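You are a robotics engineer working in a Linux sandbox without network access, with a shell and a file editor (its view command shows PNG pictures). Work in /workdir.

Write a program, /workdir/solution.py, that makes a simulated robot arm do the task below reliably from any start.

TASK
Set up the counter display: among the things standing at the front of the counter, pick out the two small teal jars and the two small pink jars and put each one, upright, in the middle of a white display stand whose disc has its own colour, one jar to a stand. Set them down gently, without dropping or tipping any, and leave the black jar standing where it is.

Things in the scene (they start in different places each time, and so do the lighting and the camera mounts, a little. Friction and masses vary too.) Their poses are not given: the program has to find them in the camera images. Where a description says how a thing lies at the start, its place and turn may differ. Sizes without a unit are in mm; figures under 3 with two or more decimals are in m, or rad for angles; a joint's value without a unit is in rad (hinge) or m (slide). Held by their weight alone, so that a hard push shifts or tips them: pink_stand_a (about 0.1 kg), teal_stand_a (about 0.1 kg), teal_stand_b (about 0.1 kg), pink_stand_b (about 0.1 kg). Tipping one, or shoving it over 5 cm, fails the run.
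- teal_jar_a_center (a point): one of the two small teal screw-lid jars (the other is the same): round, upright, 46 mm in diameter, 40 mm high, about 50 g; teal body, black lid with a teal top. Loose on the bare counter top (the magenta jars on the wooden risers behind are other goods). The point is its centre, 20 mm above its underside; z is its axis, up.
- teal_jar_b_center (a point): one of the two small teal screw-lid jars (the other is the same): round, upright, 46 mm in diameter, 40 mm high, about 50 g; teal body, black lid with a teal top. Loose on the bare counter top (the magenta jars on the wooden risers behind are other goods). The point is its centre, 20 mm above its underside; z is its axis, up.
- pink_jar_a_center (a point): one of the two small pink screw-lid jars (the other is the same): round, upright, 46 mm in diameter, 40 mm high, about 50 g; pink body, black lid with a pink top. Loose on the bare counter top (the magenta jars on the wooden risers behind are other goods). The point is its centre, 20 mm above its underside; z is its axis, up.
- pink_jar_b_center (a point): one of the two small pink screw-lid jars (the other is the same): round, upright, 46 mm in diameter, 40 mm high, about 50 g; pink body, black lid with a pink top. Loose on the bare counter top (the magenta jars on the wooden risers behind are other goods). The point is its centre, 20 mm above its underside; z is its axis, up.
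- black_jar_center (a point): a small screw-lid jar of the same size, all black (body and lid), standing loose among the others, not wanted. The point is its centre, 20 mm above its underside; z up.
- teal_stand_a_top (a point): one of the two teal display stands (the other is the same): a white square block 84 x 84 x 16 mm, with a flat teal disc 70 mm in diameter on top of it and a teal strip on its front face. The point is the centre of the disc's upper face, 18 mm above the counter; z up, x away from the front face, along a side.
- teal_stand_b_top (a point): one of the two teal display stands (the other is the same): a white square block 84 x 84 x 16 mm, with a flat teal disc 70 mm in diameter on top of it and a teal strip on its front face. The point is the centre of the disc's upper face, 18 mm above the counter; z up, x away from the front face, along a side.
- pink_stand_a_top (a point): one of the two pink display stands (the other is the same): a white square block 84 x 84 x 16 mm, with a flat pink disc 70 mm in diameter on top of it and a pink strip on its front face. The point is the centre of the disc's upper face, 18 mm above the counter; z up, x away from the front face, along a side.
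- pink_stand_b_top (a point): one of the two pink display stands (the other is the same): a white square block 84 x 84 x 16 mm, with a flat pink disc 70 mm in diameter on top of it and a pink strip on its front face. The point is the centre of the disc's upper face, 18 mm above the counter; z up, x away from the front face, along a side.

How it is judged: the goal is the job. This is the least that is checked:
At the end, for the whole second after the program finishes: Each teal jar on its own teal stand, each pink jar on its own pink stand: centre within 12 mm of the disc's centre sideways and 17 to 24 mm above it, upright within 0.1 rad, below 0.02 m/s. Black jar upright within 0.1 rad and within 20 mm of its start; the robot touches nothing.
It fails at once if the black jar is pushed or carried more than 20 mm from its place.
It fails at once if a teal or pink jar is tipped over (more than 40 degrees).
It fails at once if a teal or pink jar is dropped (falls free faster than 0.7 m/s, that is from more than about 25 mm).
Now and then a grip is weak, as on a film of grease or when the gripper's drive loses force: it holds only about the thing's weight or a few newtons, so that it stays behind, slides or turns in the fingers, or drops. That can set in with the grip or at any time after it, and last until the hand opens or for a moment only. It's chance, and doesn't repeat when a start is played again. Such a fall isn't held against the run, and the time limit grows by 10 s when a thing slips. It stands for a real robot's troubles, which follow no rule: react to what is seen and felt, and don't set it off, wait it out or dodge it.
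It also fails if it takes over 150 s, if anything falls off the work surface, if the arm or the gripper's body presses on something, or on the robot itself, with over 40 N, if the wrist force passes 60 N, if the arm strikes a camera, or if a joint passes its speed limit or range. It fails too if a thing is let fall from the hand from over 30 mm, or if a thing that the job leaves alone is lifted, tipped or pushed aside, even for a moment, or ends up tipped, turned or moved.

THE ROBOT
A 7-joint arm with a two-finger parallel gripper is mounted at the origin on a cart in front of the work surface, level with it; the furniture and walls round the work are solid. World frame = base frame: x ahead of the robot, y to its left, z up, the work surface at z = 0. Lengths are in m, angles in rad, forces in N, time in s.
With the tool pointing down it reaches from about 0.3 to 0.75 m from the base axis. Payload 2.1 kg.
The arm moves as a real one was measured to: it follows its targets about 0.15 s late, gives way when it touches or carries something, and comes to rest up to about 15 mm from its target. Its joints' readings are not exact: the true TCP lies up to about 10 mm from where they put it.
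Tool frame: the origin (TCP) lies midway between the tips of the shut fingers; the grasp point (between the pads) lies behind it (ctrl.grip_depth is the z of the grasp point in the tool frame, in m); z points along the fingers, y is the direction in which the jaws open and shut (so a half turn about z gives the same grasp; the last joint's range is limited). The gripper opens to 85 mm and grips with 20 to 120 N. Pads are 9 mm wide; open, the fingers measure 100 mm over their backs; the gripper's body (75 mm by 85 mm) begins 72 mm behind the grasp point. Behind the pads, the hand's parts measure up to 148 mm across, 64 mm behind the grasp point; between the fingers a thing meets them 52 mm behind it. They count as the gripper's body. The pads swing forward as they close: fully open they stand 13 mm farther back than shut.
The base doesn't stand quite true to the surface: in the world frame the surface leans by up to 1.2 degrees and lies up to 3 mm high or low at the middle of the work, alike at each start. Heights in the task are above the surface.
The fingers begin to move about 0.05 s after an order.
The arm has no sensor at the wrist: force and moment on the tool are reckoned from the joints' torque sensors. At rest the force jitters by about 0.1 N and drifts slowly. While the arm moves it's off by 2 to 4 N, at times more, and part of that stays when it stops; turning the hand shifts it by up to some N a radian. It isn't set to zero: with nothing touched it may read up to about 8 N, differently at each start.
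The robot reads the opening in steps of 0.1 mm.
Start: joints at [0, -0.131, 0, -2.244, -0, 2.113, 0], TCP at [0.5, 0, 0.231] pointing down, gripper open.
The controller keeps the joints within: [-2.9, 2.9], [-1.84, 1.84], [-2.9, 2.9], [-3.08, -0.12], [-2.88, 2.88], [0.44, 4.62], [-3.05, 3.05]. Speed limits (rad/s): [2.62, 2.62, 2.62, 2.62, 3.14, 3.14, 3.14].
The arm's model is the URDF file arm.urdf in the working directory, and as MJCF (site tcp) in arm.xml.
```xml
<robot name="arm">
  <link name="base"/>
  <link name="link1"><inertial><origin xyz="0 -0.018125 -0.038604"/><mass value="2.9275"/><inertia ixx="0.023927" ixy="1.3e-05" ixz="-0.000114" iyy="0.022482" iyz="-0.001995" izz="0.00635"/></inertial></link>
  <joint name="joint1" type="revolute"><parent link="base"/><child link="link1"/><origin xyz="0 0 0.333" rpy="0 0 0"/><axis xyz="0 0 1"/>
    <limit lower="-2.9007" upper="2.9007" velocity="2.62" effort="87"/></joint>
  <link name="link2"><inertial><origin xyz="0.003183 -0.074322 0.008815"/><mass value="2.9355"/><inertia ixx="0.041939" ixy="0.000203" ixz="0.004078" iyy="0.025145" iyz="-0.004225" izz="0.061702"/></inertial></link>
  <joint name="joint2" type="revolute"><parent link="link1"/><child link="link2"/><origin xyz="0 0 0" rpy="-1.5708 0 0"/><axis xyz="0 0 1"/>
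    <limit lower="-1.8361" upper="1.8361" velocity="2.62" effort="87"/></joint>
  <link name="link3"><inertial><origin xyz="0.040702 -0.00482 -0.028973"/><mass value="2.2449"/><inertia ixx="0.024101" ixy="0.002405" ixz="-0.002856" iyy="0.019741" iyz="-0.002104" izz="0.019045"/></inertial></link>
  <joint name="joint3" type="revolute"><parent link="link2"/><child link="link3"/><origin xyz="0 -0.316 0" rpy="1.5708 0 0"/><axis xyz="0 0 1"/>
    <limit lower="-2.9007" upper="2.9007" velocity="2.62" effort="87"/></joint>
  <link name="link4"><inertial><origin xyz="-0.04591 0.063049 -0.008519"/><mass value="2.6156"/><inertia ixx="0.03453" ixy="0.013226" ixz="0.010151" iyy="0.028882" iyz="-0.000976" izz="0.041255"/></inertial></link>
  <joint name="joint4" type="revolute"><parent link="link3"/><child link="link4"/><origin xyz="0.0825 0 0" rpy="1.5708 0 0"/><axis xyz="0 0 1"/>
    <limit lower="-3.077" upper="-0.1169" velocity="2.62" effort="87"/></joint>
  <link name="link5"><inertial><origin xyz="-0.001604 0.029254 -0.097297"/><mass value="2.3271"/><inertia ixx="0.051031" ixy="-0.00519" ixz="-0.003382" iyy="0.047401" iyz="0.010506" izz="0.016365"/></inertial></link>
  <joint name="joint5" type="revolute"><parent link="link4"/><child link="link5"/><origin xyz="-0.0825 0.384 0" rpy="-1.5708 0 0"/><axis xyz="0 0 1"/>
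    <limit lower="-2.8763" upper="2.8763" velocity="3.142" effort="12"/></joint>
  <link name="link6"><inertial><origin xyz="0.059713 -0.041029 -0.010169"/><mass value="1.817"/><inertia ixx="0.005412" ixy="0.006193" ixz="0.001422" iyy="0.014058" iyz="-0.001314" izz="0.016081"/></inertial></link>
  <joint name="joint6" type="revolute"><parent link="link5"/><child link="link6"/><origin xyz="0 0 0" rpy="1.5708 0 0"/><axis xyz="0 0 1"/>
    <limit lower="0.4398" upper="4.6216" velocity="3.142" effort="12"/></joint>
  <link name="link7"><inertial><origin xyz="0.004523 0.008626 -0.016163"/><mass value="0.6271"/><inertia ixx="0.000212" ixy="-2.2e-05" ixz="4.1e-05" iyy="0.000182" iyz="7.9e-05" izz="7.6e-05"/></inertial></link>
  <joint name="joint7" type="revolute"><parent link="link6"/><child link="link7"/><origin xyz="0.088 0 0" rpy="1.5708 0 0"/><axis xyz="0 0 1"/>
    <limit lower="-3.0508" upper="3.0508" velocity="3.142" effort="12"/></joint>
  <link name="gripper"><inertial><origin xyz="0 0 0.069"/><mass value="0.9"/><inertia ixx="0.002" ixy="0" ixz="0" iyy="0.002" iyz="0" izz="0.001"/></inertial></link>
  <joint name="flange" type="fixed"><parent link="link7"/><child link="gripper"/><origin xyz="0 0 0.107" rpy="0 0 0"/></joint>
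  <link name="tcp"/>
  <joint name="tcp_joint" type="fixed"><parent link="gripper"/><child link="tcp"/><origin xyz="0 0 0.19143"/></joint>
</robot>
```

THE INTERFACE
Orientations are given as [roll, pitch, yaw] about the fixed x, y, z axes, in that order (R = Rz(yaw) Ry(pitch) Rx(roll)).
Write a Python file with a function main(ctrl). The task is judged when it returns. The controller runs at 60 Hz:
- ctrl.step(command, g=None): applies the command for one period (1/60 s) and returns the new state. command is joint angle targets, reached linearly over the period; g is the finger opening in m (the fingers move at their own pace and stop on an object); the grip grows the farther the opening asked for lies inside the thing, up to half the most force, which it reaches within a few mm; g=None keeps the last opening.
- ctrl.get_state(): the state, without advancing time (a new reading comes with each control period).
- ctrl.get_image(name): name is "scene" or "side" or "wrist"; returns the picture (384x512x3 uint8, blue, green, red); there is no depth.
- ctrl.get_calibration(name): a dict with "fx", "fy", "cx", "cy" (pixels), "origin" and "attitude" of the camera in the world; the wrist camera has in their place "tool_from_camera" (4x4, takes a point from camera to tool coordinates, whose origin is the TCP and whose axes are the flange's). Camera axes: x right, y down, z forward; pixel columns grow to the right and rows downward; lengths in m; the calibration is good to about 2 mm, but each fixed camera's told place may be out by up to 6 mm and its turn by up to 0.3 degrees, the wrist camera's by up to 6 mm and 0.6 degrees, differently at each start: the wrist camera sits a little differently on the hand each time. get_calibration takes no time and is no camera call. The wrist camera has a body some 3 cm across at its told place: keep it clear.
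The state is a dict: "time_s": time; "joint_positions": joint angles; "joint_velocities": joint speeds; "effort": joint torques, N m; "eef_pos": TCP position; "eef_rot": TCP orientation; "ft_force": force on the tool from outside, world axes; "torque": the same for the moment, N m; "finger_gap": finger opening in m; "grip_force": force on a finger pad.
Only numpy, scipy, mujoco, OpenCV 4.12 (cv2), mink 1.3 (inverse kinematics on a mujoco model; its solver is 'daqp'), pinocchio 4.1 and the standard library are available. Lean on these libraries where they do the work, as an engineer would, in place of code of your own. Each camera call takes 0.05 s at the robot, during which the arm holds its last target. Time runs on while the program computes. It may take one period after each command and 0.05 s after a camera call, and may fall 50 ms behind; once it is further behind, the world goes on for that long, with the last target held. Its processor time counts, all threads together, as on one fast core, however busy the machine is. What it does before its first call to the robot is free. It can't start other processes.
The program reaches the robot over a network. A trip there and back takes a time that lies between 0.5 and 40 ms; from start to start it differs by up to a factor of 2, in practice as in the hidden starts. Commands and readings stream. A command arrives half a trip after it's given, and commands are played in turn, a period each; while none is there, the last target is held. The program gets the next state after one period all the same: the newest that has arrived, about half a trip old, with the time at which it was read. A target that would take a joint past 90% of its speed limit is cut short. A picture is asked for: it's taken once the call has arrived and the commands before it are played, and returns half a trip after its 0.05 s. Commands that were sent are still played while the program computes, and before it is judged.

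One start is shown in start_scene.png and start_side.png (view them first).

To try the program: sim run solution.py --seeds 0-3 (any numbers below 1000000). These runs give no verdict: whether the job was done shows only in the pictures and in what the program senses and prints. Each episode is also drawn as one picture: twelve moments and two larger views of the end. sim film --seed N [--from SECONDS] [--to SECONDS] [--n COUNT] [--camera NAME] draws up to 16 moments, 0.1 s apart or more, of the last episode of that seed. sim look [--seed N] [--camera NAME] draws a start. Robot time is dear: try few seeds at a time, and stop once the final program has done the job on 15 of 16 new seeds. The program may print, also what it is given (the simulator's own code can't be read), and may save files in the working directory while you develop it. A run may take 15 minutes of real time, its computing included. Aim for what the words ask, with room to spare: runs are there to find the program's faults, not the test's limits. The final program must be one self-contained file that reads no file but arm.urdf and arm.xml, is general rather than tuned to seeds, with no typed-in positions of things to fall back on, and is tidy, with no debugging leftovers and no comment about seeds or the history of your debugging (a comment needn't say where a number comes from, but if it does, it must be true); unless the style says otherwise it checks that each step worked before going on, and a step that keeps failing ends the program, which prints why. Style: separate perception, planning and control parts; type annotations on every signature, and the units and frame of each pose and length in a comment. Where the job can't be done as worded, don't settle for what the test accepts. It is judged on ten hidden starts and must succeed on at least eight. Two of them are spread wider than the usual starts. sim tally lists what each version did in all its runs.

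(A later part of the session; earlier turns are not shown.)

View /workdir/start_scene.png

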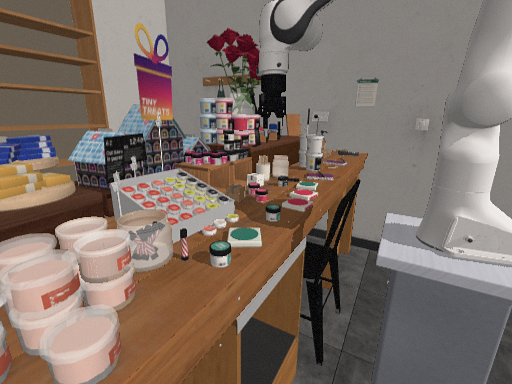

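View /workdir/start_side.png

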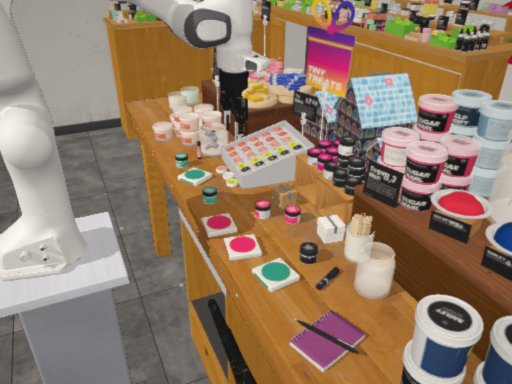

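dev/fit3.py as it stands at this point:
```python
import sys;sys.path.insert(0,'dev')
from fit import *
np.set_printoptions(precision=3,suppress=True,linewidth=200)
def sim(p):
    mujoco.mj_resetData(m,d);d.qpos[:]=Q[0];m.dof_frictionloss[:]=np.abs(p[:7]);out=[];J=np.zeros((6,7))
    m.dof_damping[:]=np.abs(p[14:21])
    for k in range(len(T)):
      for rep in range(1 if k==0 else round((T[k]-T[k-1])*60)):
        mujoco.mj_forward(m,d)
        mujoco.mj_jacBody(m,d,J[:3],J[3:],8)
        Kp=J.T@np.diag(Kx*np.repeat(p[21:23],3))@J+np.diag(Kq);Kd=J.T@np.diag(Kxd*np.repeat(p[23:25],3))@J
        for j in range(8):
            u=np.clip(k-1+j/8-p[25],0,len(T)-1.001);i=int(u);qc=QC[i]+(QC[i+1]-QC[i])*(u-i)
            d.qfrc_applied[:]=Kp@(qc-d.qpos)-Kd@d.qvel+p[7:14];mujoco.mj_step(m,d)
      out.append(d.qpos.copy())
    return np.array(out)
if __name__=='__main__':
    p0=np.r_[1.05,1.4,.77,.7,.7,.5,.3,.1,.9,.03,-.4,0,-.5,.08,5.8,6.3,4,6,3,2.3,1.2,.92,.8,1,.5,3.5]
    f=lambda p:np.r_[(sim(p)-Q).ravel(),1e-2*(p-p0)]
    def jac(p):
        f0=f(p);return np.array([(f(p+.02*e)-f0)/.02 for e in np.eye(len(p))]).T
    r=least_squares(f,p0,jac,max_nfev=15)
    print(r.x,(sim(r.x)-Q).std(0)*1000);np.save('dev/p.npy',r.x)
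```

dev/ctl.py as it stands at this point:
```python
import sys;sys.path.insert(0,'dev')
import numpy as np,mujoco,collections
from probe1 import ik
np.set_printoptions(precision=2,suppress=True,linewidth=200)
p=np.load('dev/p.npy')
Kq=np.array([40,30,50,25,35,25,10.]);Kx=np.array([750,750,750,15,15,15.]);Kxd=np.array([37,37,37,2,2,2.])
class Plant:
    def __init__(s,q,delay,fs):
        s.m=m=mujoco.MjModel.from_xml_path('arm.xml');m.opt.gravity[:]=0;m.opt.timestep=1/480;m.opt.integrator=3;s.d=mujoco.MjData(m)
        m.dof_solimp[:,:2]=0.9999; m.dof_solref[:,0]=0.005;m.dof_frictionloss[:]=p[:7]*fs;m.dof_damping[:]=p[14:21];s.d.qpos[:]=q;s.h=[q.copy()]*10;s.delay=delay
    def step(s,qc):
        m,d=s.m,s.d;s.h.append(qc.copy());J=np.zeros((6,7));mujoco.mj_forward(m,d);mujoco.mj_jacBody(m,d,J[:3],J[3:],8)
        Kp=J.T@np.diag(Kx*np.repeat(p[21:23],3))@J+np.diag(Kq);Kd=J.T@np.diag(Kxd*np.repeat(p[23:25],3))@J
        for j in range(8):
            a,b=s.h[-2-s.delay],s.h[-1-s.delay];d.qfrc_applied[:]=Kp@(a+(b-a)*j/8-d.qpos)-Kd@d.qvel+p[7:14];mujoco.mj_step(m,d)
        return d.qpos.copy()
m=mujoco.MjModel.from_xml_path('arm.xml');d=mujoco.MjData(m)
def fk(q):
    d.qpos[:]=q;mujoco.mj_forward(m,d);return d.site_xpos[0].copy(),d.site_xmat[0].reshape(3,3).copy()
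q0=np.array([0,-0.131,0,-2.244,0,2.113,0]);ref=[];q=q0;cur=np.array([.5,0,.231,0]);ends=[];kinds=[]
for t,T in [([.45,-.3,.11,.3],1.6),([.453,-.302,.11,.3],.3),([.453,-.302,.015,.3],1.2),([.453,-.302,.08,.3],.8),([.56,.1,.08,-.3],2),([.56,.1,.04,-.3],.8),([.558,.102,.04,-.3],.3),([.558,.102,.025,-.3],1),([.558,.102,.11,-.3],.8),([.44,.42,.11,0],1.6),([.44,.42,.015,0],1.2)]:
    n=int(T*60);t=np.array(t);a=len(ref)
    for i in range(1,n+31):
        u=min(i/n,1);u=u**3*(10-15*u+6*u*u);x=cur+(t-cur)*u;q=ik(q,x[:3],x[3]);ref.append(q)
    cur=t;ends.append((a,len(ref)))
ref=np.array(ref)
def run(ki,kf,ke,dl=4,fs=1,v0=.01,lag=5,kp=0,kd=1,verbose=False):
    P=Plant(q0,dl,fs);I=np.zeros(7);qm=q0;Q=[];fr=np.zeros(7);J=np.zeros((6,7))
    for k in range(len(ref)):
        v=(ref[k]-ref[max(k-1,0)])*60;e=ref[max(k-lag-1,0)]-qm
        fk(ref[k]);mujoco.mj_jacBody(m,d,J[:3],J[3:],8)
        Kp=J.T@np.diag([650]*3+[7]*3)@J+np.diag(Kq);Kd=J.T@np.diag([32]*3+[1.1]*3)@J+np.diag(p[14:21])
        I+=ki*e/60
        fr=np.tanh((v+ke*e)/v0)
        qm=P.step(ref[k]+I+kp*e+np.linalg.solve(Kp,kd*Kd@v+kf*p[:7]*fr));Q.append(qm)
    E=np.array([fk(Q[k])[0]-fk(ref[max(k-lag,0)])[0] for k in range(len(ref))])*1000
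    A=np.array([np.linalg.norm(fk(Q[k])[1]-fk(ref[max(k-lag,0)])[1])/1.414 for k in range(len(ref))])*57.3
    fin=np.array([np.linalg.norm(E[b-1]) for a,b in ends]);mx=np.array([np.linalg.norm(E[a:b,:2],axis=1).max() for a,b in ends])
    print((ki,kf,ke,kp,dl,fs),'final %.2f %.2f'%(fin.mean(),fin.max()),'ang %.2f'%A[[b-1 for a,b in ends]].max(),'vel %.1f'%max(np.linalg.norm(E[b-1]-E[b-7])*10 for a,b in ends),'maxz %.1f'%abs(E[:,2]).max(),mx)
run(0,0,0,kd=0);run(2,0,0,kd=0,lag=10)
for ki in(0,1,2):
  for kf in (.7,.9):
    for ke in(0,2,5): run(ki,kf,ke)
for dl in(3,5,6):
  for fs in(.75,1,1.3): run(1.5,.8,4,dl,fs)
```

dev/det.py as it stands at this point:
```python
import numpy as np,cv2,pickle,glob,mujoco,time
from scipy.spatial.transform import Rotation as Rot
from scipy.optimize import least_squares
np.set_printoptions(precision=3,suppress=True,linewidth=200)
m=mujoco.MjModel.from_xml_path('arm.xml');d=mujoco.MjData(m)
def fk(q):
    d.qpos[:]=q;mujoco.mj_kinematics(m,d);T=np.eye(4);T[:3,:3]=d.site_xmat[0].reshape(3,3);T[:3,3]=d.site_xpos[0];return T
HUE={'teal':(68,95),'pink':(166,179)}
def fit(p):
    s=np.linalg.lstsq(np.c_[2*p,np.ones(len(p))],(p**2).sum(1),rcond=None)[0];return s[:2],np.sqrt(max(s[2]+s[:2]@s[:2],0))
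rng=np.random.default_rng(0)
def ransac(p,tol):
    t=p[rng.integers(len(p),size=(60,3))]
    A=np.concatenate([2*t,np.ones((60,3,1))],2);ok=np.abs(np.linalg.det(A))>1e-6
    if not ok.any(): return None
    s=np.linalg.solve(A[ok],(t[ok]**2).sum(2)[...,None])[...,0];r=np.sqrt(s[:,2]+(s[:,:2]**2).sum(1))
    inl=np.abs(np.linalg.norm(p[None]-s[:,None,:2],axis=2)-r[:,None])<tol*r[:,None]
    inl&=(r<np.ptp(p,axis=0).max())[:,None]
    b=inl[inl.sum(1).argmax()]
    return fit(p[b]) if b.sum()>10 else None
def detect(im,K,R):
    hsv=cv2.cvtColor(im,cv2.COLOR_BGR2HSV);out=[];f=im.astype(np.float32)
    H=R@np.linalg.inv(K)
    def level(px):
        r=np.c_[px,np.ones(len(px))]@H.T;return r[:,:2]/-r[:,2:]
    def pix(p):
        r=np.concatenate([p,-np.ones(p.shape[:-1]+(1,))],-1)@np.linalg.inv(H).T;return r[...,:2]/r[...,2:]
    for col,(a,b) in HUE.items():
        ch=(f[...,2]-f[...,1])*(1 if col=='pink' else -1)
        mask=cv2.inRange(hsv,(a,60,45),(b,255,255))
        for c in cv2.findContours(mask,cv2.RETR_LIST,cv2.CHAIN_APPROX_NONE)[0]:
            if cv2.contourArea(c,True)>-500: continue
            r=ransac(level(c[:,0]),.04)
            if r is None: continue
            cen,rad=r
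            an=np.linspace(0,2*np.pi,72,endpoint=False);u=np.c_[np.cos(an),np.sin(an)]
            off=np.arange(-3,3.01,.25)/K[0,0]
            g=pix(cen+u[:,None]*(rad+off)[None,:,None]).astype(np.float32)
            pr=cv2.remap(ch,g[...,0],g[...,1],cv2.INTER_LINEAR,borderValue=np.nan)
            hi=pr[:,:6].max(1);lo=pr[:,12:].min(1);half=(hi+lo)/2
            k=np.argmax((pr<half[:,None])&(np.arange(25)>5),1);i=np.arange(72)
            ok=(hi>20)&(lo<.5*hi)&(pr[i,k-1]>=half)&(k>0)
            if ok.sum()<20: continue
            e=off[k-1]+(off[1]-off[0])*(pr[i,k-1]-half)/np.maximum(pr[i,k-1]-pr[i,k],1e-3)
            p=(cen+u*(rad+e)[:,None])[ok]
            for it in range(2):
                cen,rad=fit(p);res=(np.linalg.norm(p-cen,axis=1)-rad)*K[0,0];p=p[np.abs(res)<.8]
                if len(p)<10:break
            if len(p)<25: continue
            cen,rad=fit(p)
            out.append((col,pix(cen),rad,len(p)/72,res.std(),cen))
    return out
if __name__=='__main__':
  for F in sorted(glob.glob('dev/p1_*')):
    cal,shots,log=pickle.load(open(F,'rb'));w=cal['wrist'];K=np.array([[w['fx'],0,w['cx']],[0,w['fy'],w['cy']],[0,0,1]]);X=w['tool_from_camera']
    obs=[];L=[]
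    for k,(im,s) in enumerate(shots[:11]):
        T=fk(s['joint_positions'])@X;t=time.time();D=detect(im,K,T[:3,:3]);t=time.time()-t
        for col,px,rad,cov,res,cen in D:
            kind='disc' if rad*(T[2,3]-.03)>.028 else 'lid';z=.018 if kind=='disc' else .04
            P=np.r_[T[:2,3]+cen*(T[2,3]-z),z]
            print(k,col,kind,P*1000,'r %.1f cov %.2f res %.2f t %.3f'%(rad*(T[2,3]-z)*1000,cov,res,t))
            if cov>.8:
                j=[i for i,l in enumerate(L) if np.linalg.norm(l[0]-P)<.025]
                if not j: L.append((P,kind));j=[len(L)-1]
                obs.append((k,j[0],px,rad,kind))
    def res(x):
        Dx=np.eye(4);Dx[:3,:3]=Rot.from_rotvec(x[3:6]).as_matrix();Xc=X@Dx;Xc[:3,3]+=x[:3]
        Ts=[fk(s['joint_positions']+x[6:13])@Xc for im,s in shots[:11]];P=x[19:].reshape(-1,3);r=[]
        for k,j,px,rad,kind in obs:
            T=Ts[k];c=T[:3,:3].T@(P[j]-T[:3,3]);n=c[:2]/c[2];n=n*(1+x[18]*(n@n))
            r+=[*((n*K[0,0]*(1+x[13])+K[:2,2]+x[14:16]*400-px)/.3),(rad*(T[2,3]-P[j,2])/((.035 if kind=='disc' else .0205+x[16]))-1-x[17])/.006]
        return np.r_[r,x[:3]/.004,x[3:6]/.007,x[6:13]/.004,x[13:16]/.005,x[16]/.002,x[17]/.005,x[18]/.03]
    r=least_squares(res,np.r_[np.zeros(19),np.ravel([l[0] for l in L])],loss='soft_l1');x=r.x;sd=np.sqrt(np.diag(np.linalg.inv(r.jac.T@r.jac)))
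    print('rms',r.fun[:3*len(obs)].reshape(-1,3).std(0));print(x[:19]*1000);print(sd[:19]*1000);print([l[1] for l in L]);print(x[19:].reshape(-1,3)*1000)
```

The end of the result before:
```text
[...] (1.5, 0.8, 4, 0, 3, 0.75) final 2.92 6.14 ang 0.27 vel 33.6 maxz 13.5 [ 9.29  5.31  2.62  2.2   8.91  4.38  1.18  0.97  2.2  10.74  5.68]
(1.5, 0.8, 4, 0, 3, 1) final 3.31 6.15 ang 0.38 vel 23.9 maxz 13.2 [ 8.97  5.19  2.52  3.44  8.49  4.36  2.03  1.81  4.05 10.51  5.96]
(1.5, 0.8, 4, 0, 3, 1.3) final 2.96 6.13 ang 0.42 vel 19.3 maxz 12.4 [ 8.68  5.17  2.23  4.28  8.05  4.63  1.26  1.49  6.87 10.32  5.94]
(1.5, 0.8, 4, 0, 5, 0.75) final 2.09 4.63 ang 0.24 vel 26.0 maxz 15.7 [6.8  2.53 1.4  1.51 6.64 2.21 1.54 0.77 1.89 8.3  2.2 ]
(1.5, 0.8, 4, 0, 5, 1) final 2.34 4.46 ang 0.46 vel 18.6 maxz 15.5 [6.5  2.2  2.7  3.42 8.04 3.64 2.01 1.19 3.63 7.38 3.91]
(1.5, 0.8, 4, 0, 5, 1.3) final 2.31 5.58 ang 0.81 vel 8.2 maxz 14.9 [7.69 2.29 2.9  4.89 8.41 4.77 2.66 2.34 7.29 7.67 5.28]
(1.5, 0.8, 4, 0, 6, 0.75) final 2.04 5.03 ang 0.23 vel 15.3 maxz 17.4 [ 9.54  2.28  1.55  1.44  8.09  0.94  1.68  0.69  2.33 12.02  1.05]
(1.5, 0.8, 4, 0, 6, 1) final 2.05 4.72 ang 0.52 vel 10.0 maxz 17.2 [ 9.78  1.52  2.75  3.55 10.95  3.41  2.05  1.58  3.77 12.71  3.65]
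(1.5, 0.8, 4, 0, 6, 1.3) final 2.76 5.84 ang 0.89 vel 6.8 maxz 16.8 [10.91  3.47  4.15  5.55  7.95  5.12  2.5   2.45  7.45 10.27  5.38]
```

```bash
cd /workdir; python3 - <<'E'
s=open('dev/ctl.py').read()
s=s[:s.index('run(0,0,0,kd=0)')]
s=s.replace("I+=ki*e/60","I+=ki*e/60*np.exp(-np.abs(ref[k]-ref[max(k-lag-3,0)]).max()*60/(lag+3)/.1);acc=(ref[min(k+1,len(ref)-1)]-2*ref[k]+ref[max(k-1,0)])*3600;M=np.zeros((7,7));mujoco.mj_fullM(m,d,M)")
s=s.replace("kd*Kd@v+","kd*Kd@v+M@acc-kb*p[7:14]+").replace("kd=1,","kd=1,kb=1,").replace("lag=5","lag=4").replace("ref=[];q=q0;","ref=[];q0=q=ik(ik(q0,[.5,0,.231],0),[.5,0,.231],0);").replace("(ki,kf,ke,kp,dl,fs)","(ki,kf,ke,kb,dl,fs,v0)")
s+='''
for ki in(0,1,2):
  for kf in (.8,1):
    for ke in(0,3,8): run(ki,kf,ke)
print()
for dl in(3,5,6):
  for fs in(.75,1,1.3): run(1,.9,3,dl,fs)
run(1,.9,3,kb=0)
'''
open('dev/ctl2.py','w').write(s)
E
python3 dev/ctl2.py
```

```text
(0, 0.8, 0, 1, 4, 1, 0.01) final 1.12 1.61 ang 0.40 vel 0.0 maxz 1.8 [1.55 1.73 1.3  1.54 1.58 1.21 1.06 1.04 2.16 1.69 1.11]
(0, 0.8, 3, 1, 4, 1, 0.01) final 1.07 1.51 ang 0.30 vel 0.0 maxz 1.8 [1.45 1.57 1.27 1.51 1.6  1.21 0.92 1.06 1.72 1.62 1.1 ]
(0, 0.8, 8, 1, 4, 1, 0.01) final 1.04 1.45 ang 0.29 vel 0.0 maxz 1.9 [1.39 1.44 1.25 1.49 1.63 1.25 0.87 1.2  1.69 1.57 1.12]
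(0, 1, 0, 1, 4, 1, 0.01) final 0.41 0.64 ang 0.13 vel 0.0 maxz 0.8 [1.23 0.32 0.37 0.51 1.22 0.32 0.51 0.53 0.67 1.25 0.37]
(0, 1, 3, 1, 4, 1, 0.01) final 0.39 0.61 ang 0.10 vel 0.0 maxz 0.7 [1.21 0.34 0.35 0.49 1.2  0.3  0.51 0.43 0.55 1.25 0.37]
(0, 1, 8, 1, 4, 1, 0.01) final 0.36 0.54 ang 0.06 vel 0.0 maxz 0.8 [1.18 0.38 0.34 0.46 1.18 0.28 0.53 0.29 0.48 1.25 0.35]
(1, 0.8, 0, 1, 4, 1, 0.01) final 1.35 2.12 ang 0.63 vel 0.9 maxz 2.5 [1.54 1.66 0.8  3.07 2.85 2.29 1.62 1.44 2.51 3.05 2.05]
(1, 0.8, 3, 1, 4, 1, 0.01) final 1.03 1.57 ang 0.37 vel 1.9 maxz 2.4 [1.43 1.46 0.6  2.92 2.55 2.13 0.97 0.66 2.29 2.35 1.72]
(1, 0.8, 8, 1, 4, 1, 0.01) final 0.79 1.41 ang 0.30 vel 1.9 maxz 2.4 [1.36 1.03 0.6  2.69 2.42 1.76 0.76 0.48 2.47 1.72 1.43]
(1, 1, 0, 1, 4, 1, 0.01) final 0.98 2.39 ang 0.16 vel 1.2 maxz 0.9 [1.22 0.35 0.38 0.55 1.52 0.97 1.14 1.29 1.12 2.56 2.35]
(1, 1, 3, 1, 4, 1, 0.01) final 0.82 1.56 ang 0.10 vel 1.7 maxz 0.9 [1.2  0.37 0.4  0.53 1.5  0.9  1.16 1.16 0.73 2.   1.48]
(1, 1, 8, 1, 4, 1, 0.01) final 0.61 0.96 ang 0.09 vel 0.0 maxz 0.9 [1.17 0.4  0.41 0.51 1.48 0.75 0.96 0.61 0.66 1.53 0.9 ]
(2, 0.8, 0, 1, 4, 1, 0.01) final 1.51 2.64 ang 0.78 vel 4.9 maxz 3.1 [1.53 1.61 1.44 2.85 3.25 2.48 2.46 2.34 2.72 4.92 2.06]
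(2, 0.8, 3, 1, 4, 1, 0.01) final 0.98 1.62 ang 0.24 vel 4.7 maxz 2.6 [1.42 1.18 0.92 2.77 3.15 2.25 1.52 1.54 2.6  4.03 2.06]
(2, 0.8, 8, 1, 4, 1, 0.01) final 0.71 1.10 ang 0.18 vel 3.2 maxz 2.6 [1.34 0.84 0.39 2.63 2.9  1.87 0.84 0.79 2.69 3.15 1.64]
(2, 1, 0, 1, 4, 1, 0.01) final 1.00 2.12 ang 0.81 vel 4.2 maxz 1.2 [1.2  0.37 0.43 0.98 2.19 1.78 2.19 2.08 1.21 2.99 1.04]
(2, 1, 3, 1, 4, 1, 0.01) final 0.79 1.34 ang 0.12 vel 3.2 maxz 1.3 [1.19 0.39 0.47 0.91 2.12 0.97 1.83 1.04 0.64 2.57 1.19]
(2, 1, 8, 1, 4, 1, 0.01) final 0.59 0.97 ang 0.09 vel 2.1 maxz 1.0 [1.16 0.42 0.41 0.78 2.04 0.71 1.36 0.51 1.05 1.91 0.82]

(1, 0.9, 3, 1, 3, 0.75, 0.01) final 0.86 1.23 ang 0.15 vel 0.6 maxz 4.5 [6.5  1.06 0.77 1.22 8.47 1.39 0.79 0.8  1.21 7.66 1.12]
(1, 0.9, 3, 1, 3, 1, 0.01) final 0.59 1.00 ang 0.26 vel 0.9 maxz 2.6 [5.39 0.74 0.29 1.65 6.34 0.84 0.47 0.36 1.37 6.9  1.01]
(1, 0.9, 3, 1, 3, 1.3, 0.01) final 1.71 3.43 ang 0.56 vel 3.3 maxz 2.4 [4.47 2.38 1.37 5.26 3.72 3.91 1.97 0.11 4.61 6.67 3.05]
(1, 0.9, 3, 1, 5, 0.75, 0.01) final 0.93 1.19 ang 0.13 vel 1.0 maxz 2.4 [5.83 1.28 0.7  1.17 4.67 1.38 0.86 0.8  1.15 5.55 1.14]
(1, 0.9, 3, 1, 5, 1, 0.01) final 0.69 1.27 ang 0.28 vel 0.9 maxz 4.8 [6.51 1.14 0.24 1.69 6.58 0.75 0.82 0.4  1.36 5.9  1.5 ]
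(1, 0.9, 3, 1, 5, 1.3, 0.01) final 1.70 3.47 ang 0.58 vel 3.6 maxz 7.8 [7.71 2.45 1.22 5.33 9.71 3.9  1.99 0.22 4.64 6.94 3.03]
(1, 0.9, 3, 1, 6, 0.75, 0.01) final 0.97 1.31 ang 0.11 vel 1.6 maxz 5.7 [11.62  1.52  0.82  1.16 11.08  1.35  0.86  0.84  1.12 12.15  1.19]
(1, 0.9, 3, 1, 6, 1, 0.01) final 0.76 1.53 ang 0.28 vel 0.7 maxz 8.1 [12.41  1.49  0.26  1.72 12.97  0.74  1.04  0.44  1.36 12.35  1.67]
(1, 0.9, 3, 1, 6, 1.3, 0.01) final 1.71 3.51 ang 0.59 vel 3.8 maxz 11.1 [13.52  2.73  1.14  5.36 16.16  3.89  1.99  0.3   4.67 13.57  3.02]
(1, 0.9, 3, 0, 4, 1, 0.01) final 0.69 1.58 ang 0.40 vel 1.2 maxz 2.0 [1.73 0.94 0.35 1.69 1.51 1.01 0.77 0.4  1.37 1.25 0.83]
```

```bash
cd /workdir; cat > dev/probe2.py <<'E'
import numpy as np, cv2, mujoco, mink, pickle, time
from collections import deque
from scipy.spatial.transform import Rotation as Rot
m=mujoco.MjModel.from_xml_path('arm.xml');d=mujoco.MjData(m)
cfg=mink.Configuration(m)
ft=mink.FrameTask('tcp','site',1.0,0.5,lm_damping=1e-6); pt=mink.PostureTask(m,cost=[0,0,0.02,0,0,0,0])
pt.set_target(np.zeros(7))
def ik(q,x):
    cfg.update(q)
    R=Rot.from_euler('xyz',[np.pi+x[3],x[4],x[5]]).as_matrix()
    ft.set_target(mink.SE3.from_rotation_and_translation(mink.SO3.from_matrix(R),np.array(x[:3])))
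    for i in range(2):
        cfg.integrate_inplace(mink.solve_ik(cfg,[ft,pt],1.0,'daqp',damping=1e-6),1.0)
    return cfg.q.copy()
KQ=np.diag([40,30,50,25,35,25,10.]);DQ=np.diag([5.5,5.5,5,6.2,3.6,2.2,1.05]);KX=np.diag([650]*3+[7]*3);DX=np.diag([32]*3+[1.1]*3)
FR=np.array([1.08,1.42,.81,.61,.35,.77,.26]);B=np.array([.1,.73,.03,-.23,.03,-.15,.07])
def main(ctrl):
    s=ctrl.get_state(); cur=np.r_[s['eef_pos'],0,0,0]; q=ik(s['joint_positions'],cur);H=deque([q]*8,8);I=np.zeros(7)
    log=[];shots=[]
    def step(x):
        nonlocal s,I
        H.append(ik(H[-1],x));v=(H[-1]-H[-2])*60;a=(H[-1]-2*H[-2]+H[-3])*3600;e=H[-7]-s['joint_positions']
        d.qpos[:]=H[-1];mujoco.mj_forward(m,d);J=np.zeros((6,7));mujoco.mj_jacBody(m,d,J[:3],J[3:],8);M=np.zeros((7,7));mujoco.mj_fullM(m,d,M)
        I=I+e/60*np.exp(-np.abs(H[-1]-H[0]).max()*60/7/.1)
        qc=H[-1]+I+np.linalg.solve(J.T@KX@J+KQ,(J.T@DX@J+DQ)@v+M@a-B+.95*FR*np.tanh((v+6*e)/.01))
        s=ctrl.step(qc,0.085);log.append((x.copy(),qc,s,H[-1]))
    def go(t,T,hold=0.35):
        nonlocal cur
        t=np.array(t,float);n=int(T*60)
        for i in range(1,n+1):
            u=i/n;u=u**3*(10-15*u+6*u*u);step(cur+(t-cur)*u)
        cur=t
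        for i in range(int(hold*60)): step(t)
        a=s;im=ctrl.get_image('wrist');step(t);shots.append((im,s))
        print(t,np.round((s['eef_pos']-t[:3])*1000,1),np.round((s['joint_positions']-H[-1])*1000),np.round((s['eef_pos']-a['eef_pos'])*1000,2))
    for t,T in [([.5,0,.231,0,0,0],.05),([.54,-.17,.24,0,0,0],1),([.52,-.36,.24,0,0,0],1),([.47,-.25,.2,0,0,1.0],1.3),([.48,-.08,.2,.35,0,0],1.3),([.55,.02,.24,0,0,0],1),([.5,.1,.2,-.35,0,0],1),([.54,.2,.24,0,0,0],1),([.52,.4,.24,0,0,0],1),([.47,.27,.2,0,0,-1.0],1.3),([.47,.05,.16,0,0,-1.0],1.2)]:
        go(t,T)
    cal={n:ctrl.get_calibration(n) for n in('wrist','side','scene')}
    pickle.dump((cal,shots,log),open(f'dev/p2_{int(time.time()*1000)}.pkl','wb'))
E
sim run dev/probe2.py --seeds 4-6; python3 -c "
import cv2,numpy as np,pickle,glob
for k,f in enumerate(sorted(glob.glob('dev/p2_*'))):
  c,s,l=pickle.load(open(f,'rb'));im=[a for a,b in s]+[s[0][0]*0]
  cv2.imwrite(f'dev/m{k}.png',np.vstack([np.hstack(im[i:i+4]) for i in range(0,12,4)]))
  Q=np.array([x[2]['joint_positions'] for x in l]);R=np.array([x[3] for x in l])
  print([np.round((Q[g:]-R[:-g]).std()*1000,1) for g in range(2,9)])
"; sed -i 's/p1_/p2_/; s/x\[6:13\]\/.004/x[6:13]\/.012/' dev/det.py; python3 dev/det.py | grep -v cov
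```

View /workdir/dev/m0.png

```text
seed 4: ran (17.17 s)
  peaks (forces smoothed over 0.04 s; joint_speed as a share of its limit): {'wrist_N': 1.84, 'joint_speed': 0.45}
  printed:
    [0.5   0.    0.231 0.    0.    0.   ] [-0.1 -0.   0.1] [ 0.  0. -0.  1.  0. -1.  0.] [ 0.   -0.01  0.  ]
    [ 0.54 -0.17  0.24  0.    0.    0.  ] [-0.   0.4 -0.1] [ 1.  1. -0.  1.  0. -1. -1.] [-0.   -0.01 -0.  ]
    [ 0.52 -0.36  0.24  0.    0.    0.  ] [-0.1  0.4  0.2] [ 0. -1. -0. -1.  0. -0. -1.] [-0. -0. -0.]
    [ 0.47 -0.25  0.2   0.    0.    1.  ] [ 0.1 -0.1 -0.3] [-0.  1. -0.  0.  0.  1.  0.] [ 0. -0.  0.]
    [ 0.48 -0.08  0.2   0.35  0.    0.  ] [-0.8 -2.4 -0.7] [ -0.  -0.   0.  -0. -11.   2.   4.] [0.06 0.11 0.03]
    [0.55 0.02 0.24 0.   0.   0.  ] [-0.3  1.7 -0.1] [-2.  1. -0.  1. 12. -2. -4.] [ 0.01 -0.24  0.  ]
    [ 0.5   0.1   0.2  -0.35  0.    0.  ] [-1.   0.9 -0.4] [-1. -2. -0. -2.  8.  1. -1.] [ 0.09 -0.14  0.05]
    [0.54 0.2  0.24 0.   0.   0.  ] [ 0.4 -2.5 -0.3] [  1.   1.  -0.   1. -14.  -2.   5.] [-0.09  0.25  0.  ]
    [0.52 0.4  0.24 0.   0.   0.  ] [ 1.  -2.   0.5] [-1. -1. -0.  0. -7. -2.  2.] [-0.05  0.07  0.  ]
    [ 0.47  0.27  0.2   0.    0.   -1.  ] [ 0.  -0.6 -0.5] [-0.  1. -0.  0. -2. -1.  1.] [0. 0. 0.]
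    [ 0.47  0.05  0.16  0.    0.   -1.  ] [0.4 0.2 0.1] [ 1.  1. -0.  2. -2. -1.  0.] [-0.02 -0.   -0.02]
seed 5: ran (17.2 s, 0.05 s of it while the program computed)
  peaks (forces smoothed over 0.04 s; joint_speed as a share of its limit): {'wrist_N': 1.84, 'joint_speed': 0.45}
  printed:
    [0.5   0.    0.231 0.    0.    0.   ] [-0.1 -0.   0.1] [ 0.  0. -0.  1.  0. -1.  0.] [-0.  0. -0.]
    [ 0.54 -0.17  0.24  0.    0.    0.  ] [-0.   0.4 -0.1] [ 1.  1.  0.  1.  0. -1. -1.] [-0. -0.  0.]
    [ 0.52 -0.36  0.24  0.    0.    0.  ] [-0.1  0.4  0.2] [ 0. -1. -0. -1.  0. -0. -1.] [-0.01 -0.01 -0.  ]
    [ 0.47 -0.25  0.2   0.    0.    1.  ] [ 0.1 -0.1 -0.3] [-0.  1. -0.  0.  0.  1.  0.] [-0.  0.  0.]
    [ 0.48 -0.08  0.2   0.35  0.    0.  ] [-0.8 -2.4 -0.7] [ -0.  -0.  -0.  -0. -11.   2.   4.] [0.07 0.12 0.04]
    [0.55 0.02 0.24 0.   0.   0.  ] [-0.3  1.7 -0.1] [-2.  1. -0.  1. 12. -2. -4.] [ 0.01 -0.22 -0.01]
    [ 0.5   0.1   0.2  -0.35  0.    0.  ] [-1.   1.  -0.4] [-1. -2. -0. -2.  8.  1. -1.] [ 0.08 -0.12  0.05]
    [0.54 0.2  0.24 0.   0.   0.  ] [ 0.4 -2.5 -0.3] [  1.   1.  -0.   1. -14.  -2.   5.] [-0.11  0.28 -0.  ]
    [0.52 0.4  0.24 0.   0.   0.  ] [ 1.  -2.   0.4] [-1. -1. -0.  0. -7. -2.  2.] [-0.06  0.07 -0.  ]
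    [ 0.47  0.27  0.2   0.    0.   -1.  ] [ 0.  -0.6 -0.5] [-0.  1. -0.  0. -2. -1.  1.] [0. 0. 0.]
    [ 0.47  0.05  0.16  0.    0.   -1.  ] [0.4 0.2 0.1] [ 1.  1. -0.  2. -2. -1.  0.] [-0.02 -0.   -0.02]
seed 6: ran (17.18 s)
  peaks (forces smoothed over 0.04 s; joint_speed as a share of its limit): {'wrist_N': 1.84, 'joint_speed': 0.45}
  printed:
    [0.5   0.    0.231 0.    0.    0.   ] [-0.1  0.   0.1] [ 0.  0.  0.  1.  0. -1. -0.] [0. 0. 0.]
    [ 0.54 -0.17  0.24  0.    0.    0.  ] [-0.   0.4 -0.1] [ 1.  1. -0.  1.  0. -1. -1.] [ 0.   -0.    0.01]
    [ 0.52 -0.36  0.24  0.    0.    0.  ] [-0.1  0.4  0.2] [ 0. -1. -0. -1.  0. -0. -1.] [-0. -0.  0.]
    [ 0.47 -0.25  0.2   0.    0.    1.  ] [ 0.1 -0.1 -0.3] [-0.  1. -0.  0.  0.  1.  0.] [-0.   -0.01 -0.  ]
    [ 0.48 -0.08  0.2   0.35  0.    0.  ] [-0.8 -2.4 -0.7] [ -0.  -0.  -0.  -0. -11.   2.   4.] [0.06 0.1  0.04]
    [0.55 0.02 0.24 0.   0.   0.  ] [-0.3  1.7 -0.1] [-2.  1. -0.  1. 12. -2. -4.] [ 0.01 -0.22 -0.  ]
    [ 0.5   0.1   0.2  -0.35  0.    0.  ] [-1.   0.9 -0.4] [-1. -2. -0. -2.  8.  1. -1.] [ 0.09 -0.14  0.05]
    [0.54 0.2  0.24 0.   0.   0.  ] [ 0.4 -2.5 -0.3] [  1.   1.  -0.   1. -14.  -2.   5.] [-0.1   0.28 -0.01]
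    [0.52 0.4  0.24 0.   0.   0.  ] [ 0.9 -2.   0.4] [-1. -1. -0.  0. -7. -2.  2.] [-0.06  0.08 -0.  ]
    [ 0.47  0.27  0.2   0.    0.   -1.  ] [ 0.  -0.6 -0.5] [-0.  1. -0.  0. -2. -1.  1.] [-0. -0. -0.]
    [ 0.47  0.05  0.16  0.    0.   -1.  ] [0.4 0.2 0.1] [ 1.  1. -0.  2. -2. -1.  0.] [-0.02 -0.   -0.01]
seed 4 drawn, picture: /workdir/pics/film_6_4.png
seed 5 drawn, picture: /workdir/pics/film_6_5.png
seed 6 drawn, picture: /workdir/pics/film_6_6.png
3 run
[np.float64(12.8), np.float64(8.5), np.float64(4.7), np.float64(3.6), np.float64(6.7), np.float64(10.9), np.float64(15.2)]
[np.float64(12.8), np.float64(8.5), np.float64(4.7), np.float64(3.6), np.float64(6.7), np.float64(10.9), np.float64(15.2)]
[np.float64(12.8), np.float64(8.5), np.float64(4.7), np.float64(3.6), np.float64(6.7), np.float64(10.9), np.float64(15.2)]
rms [0.659 0.423 1.89 ]
[ -1.214   0.055   3.105  -1.596   0.406   1.712   0.    -14.51    3.235  -7.515  20.327 -14.589   4.936   0.537   4.422   1.886   0.19   -7.551  -3.646]
[ 1.072  1.155  1.843  3.657  3.12   6.247 12.    10.813  3.475  4.407  0.547  2.789  6.456  4.265  4.387  3.729  0.103  5.026 11.422]
['lid', 'lid', 'disc', 'disc', 'lid', 'lid', 'disc', 'disc']
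[[ 558.536 -157.343   43.557]
 [ 555.86   -22.556   43.754]
 [ 457.465  121.484   18.587]
 [ 424.727  -48.318   18.121]
 [ 507.882 -295.632   41.018]
 [ 473.071 -226.395   40.384]
 [ 463.507 -399.84    17.851]
 [ 455.18   283.459   23.06 ]]
rms [0.627 0.303 1.885]
[  3.679  -0.373  -3.778  -3.401  -2.227  -0.902  -0.     -3.667   2.558  -6.597  20.486 -12.009  -1.157   0.826   4.028   3.169   0.209  -9.846   1.821]
[ 1.038  1.172  1.855  4.189  2.869  5.96  12.     6.359  3.728  3.041  0.524  2.911  6.157  4.513  4.542  4.312  0.078  5.178 10.32 ]
['lid', 'lid', 'disc', 'disc', 'disc', 'lid', 'lid', 'disc', 'lid']
[[ 597.407   58.447   39.43 ]
 [ 505.722 -122.08    37.36 ]
 [ 423.813   82.482   14.786]
 [ 484.46  -222.891   13.954]
 [ 603.284 -136.168   16.592]
 [ 451.012 -388.132   42.555]
 [ 469.789  230.232   38.711]
 [ 456.886  336.279   18.535]
 [ 469.891  230.394   39.72 ]]
rms [0.647 0.44  1.749]
[  1.592  -2.56   -6.731  -0.528  -2.514   1.349   0.     -5.889   4.511  -5.325  20.257 -13.72    7.789   0.516   4.887   4.033   0.024  -7.439   3.736]
[ 1.193  1.288  1.861  4.111  3.103  6.381 12.     8.131  3.312  3.994  0.562  2.606  6.605  4.353  4.532  4.469  0.075  5.09   8.713]
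['lid', 'disc', 'lid', 'disc', 'lid', 'lid', 'disc', 'disc', 'disc']
[[ 540.824  -34.377   40.788]
 [ 452.634   42.448   16.178]
 [ 427.359 -139.279   39.321]
 [ 531.859 -129.612   17.481]
 [ 431.993  -64.35    38.601]
 [ 513.849 -259.119   38.725]
 [ 448.363 -380.13    15.347]
 [ 439.046  259.237   15.374]
 [ 438.949  258.264   18.931]]
```

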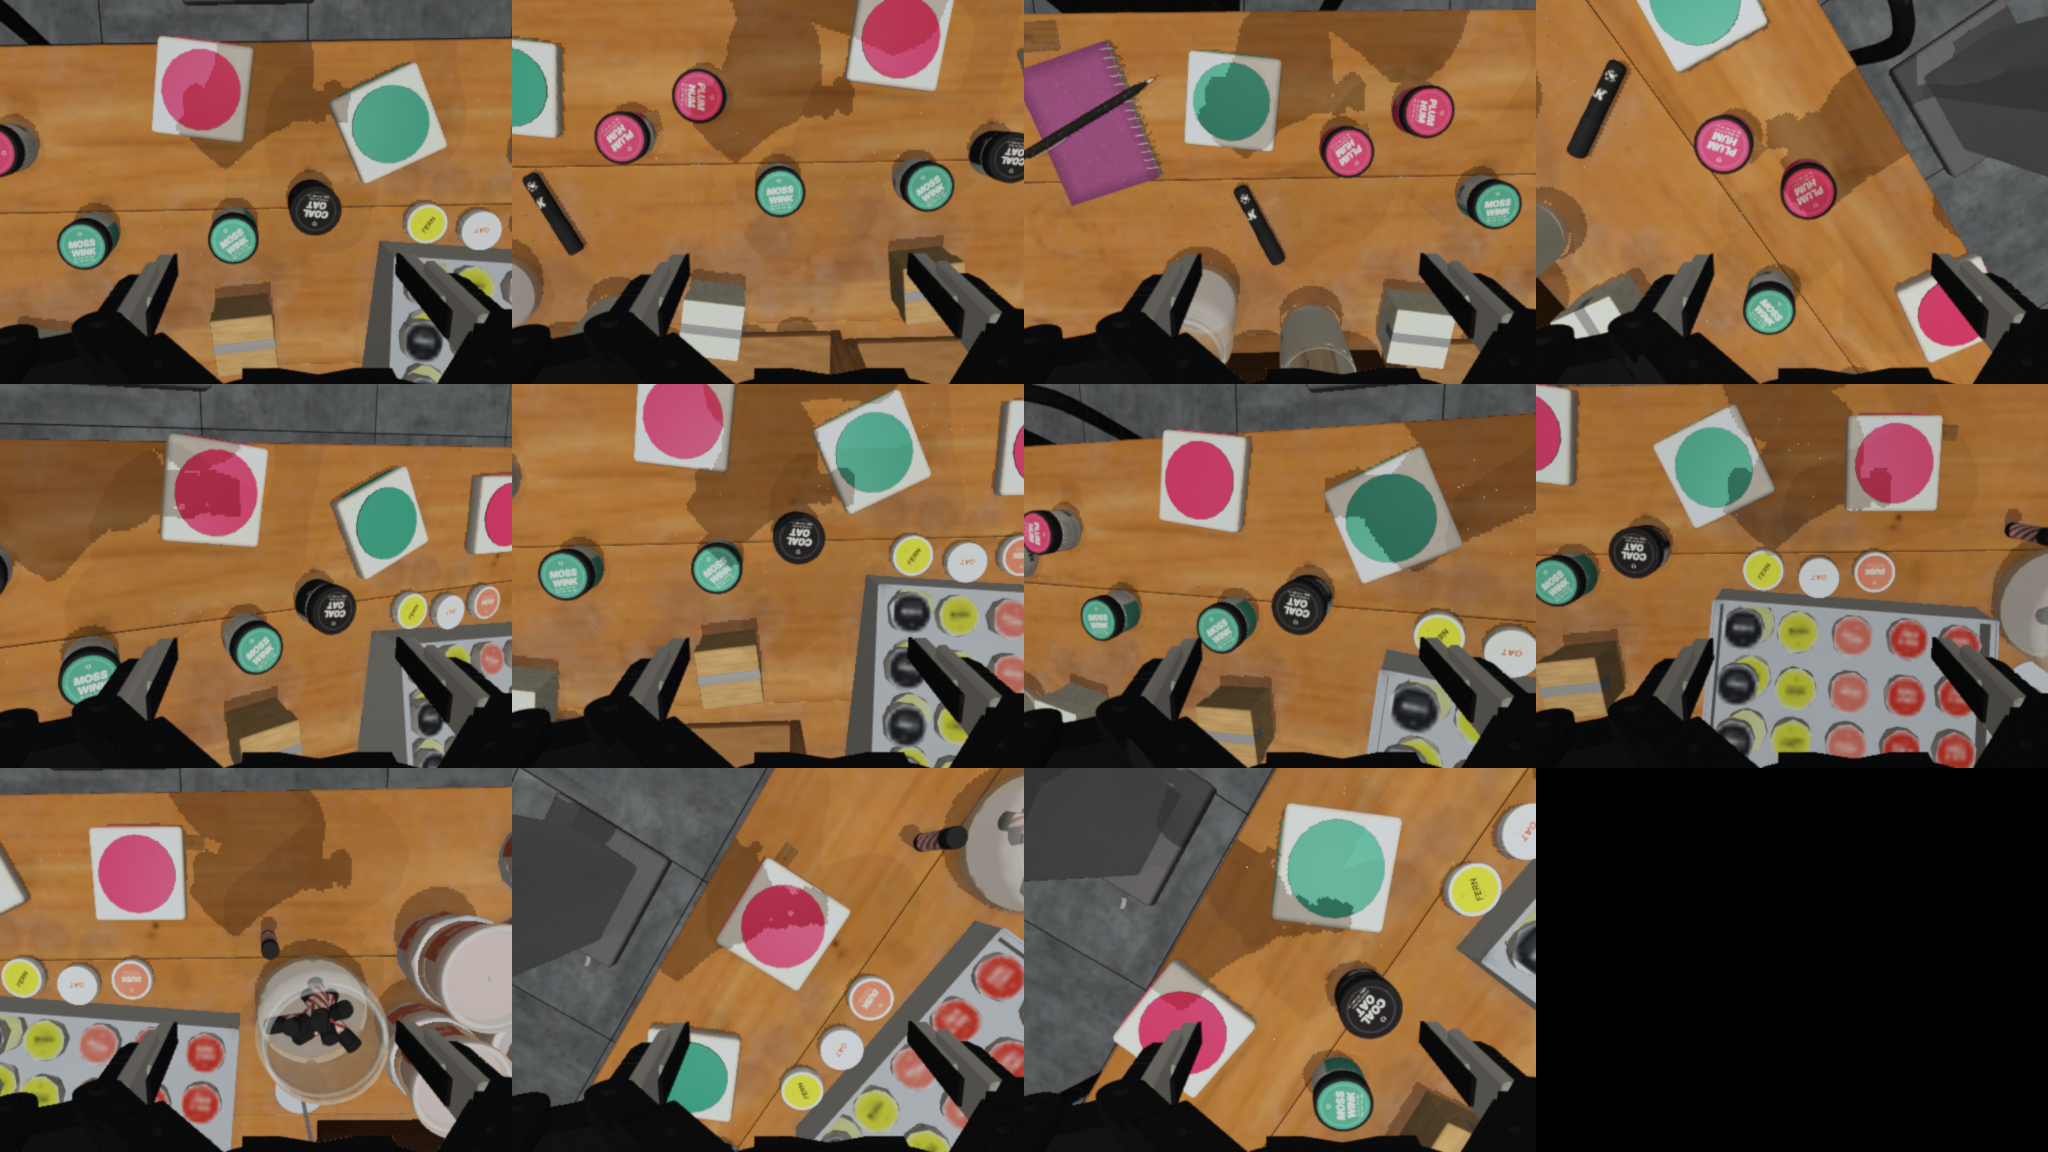

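```bash
cd /workdir; cp dev/p.npy dev/p_old.npy; sed -i "s/p1_/p2_/" dev/fit.py; sed -i "s/^    p0=np.r_.*/    p0=np.load('dev\/p_old.npy');p0[4]=.9/" dev/fit3.py; python3 dev/fit3.py; cat > dev/carve.py <<'E'
import sys;sys.path.insert(0,'dev')
from det import *
rows=[]
for F in sorted(glob.glob('dev/p2_*')):
    cal,shots,log=pickle.load(open(F,'rb'));w=cal['wrist'];K=np.array([[w['fx'],0,w['cx']],[0,w['fy'],w['cy']],[0,0,1]]);X=w['tool_from_camera']
    off=np.array([0,-4,2,-6,20,-12,0])*1e-3;cell=.002;nx,ny=200,560
    free=np.zeros((16,nx,ny),int);mos=[]
    for im,s in shots:
        T=np.linalg.inv(fk(s['joint_positions']+off)@X);P=K@T[:3]
        hsv=cv2.cvtColor(im,cv2.COLOR_BGR2HSV);wood=cv2.inRange(hsv,(9,125,35),(22,255,255))
        wood=cv2.morphologyEx(wood,cv2.MORPH_CLOSE,np.ones((3,3)));wood=cv2.erode(wood,np.ones((3,3)))
        for k in range(16):
            H=P@np.array([[0,cell,.33],[cell,0,-.56],[0,0,k*.01],[0,0,1]])
            free[k]+=cv2.warpPerspective(wood,H,(ny,nx),flags=cv2.WARP_INVERSE_MAP|cv2.INTER_NEAREST)>0
    h=np.cumprod(free==0,0).sum(0)
    rows.append(cv2.resize(cv2.applyColorMap((h*15).astype(np.uint8),cv2.COLORMAP_JET),None,fx=2,fy=2,interpolation=0))
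    im=shots[0][0];hsv=cv2.cvtColor(im,cv2.COLOR_BGR2HSV);print(hsv[330,240],hsv[300,240],hsv[300,320],hsv[60,60],np.percentile(hsv[50:250][cv2.inRange(hsv[50:250],(9,80,35),(22,255,255))>0],[.5,5,50,95,99.5],axis=0).T)
cv2.imwrite('dev/m.png',np.vstack(rows))
E
python3 dev/carve.py
```

View /workdir/dev/m.png

```text
[ 0.899  1.527  0.787  0.697  0.935  0.855  0.361  0.139  1.028  0.335 -0.44  -0.002 -0.261  0.084  5.57   6.379  4.966  6.018  3.24   2.132  1.151  0.997  0.958  0.902  0.921  4.724] [0.619 0.612 0.135 0.564 1.034 1.59  0.45 ]
[ 18 115 190] [ 17 133  75] [ 16 177 164] [ 15 144 165] [[ 14.  14.  15.  16.  17.]
 [104. 145. 168. 179. 184.]
 [ 95. 114. 165. 175. 179.]]
[ 22 102 214] [ 17 135 106] [ 16 165 206] [ 15 147 207] [[ 13.  14.  15.  16.  17.]
 [110. 145. 165. 176. 181.]
 [117. 135. 201. 215. 220.]]
[ 16 118 186] [ 15 132  81] [ 15 169 187] [ 15 149 187] [[ 13.   14.   15.   16.   17. ]
 [ 94.  141.  163.  175.  182. ]
 [ 78.5 116.  183.  197.  205. ]]
```

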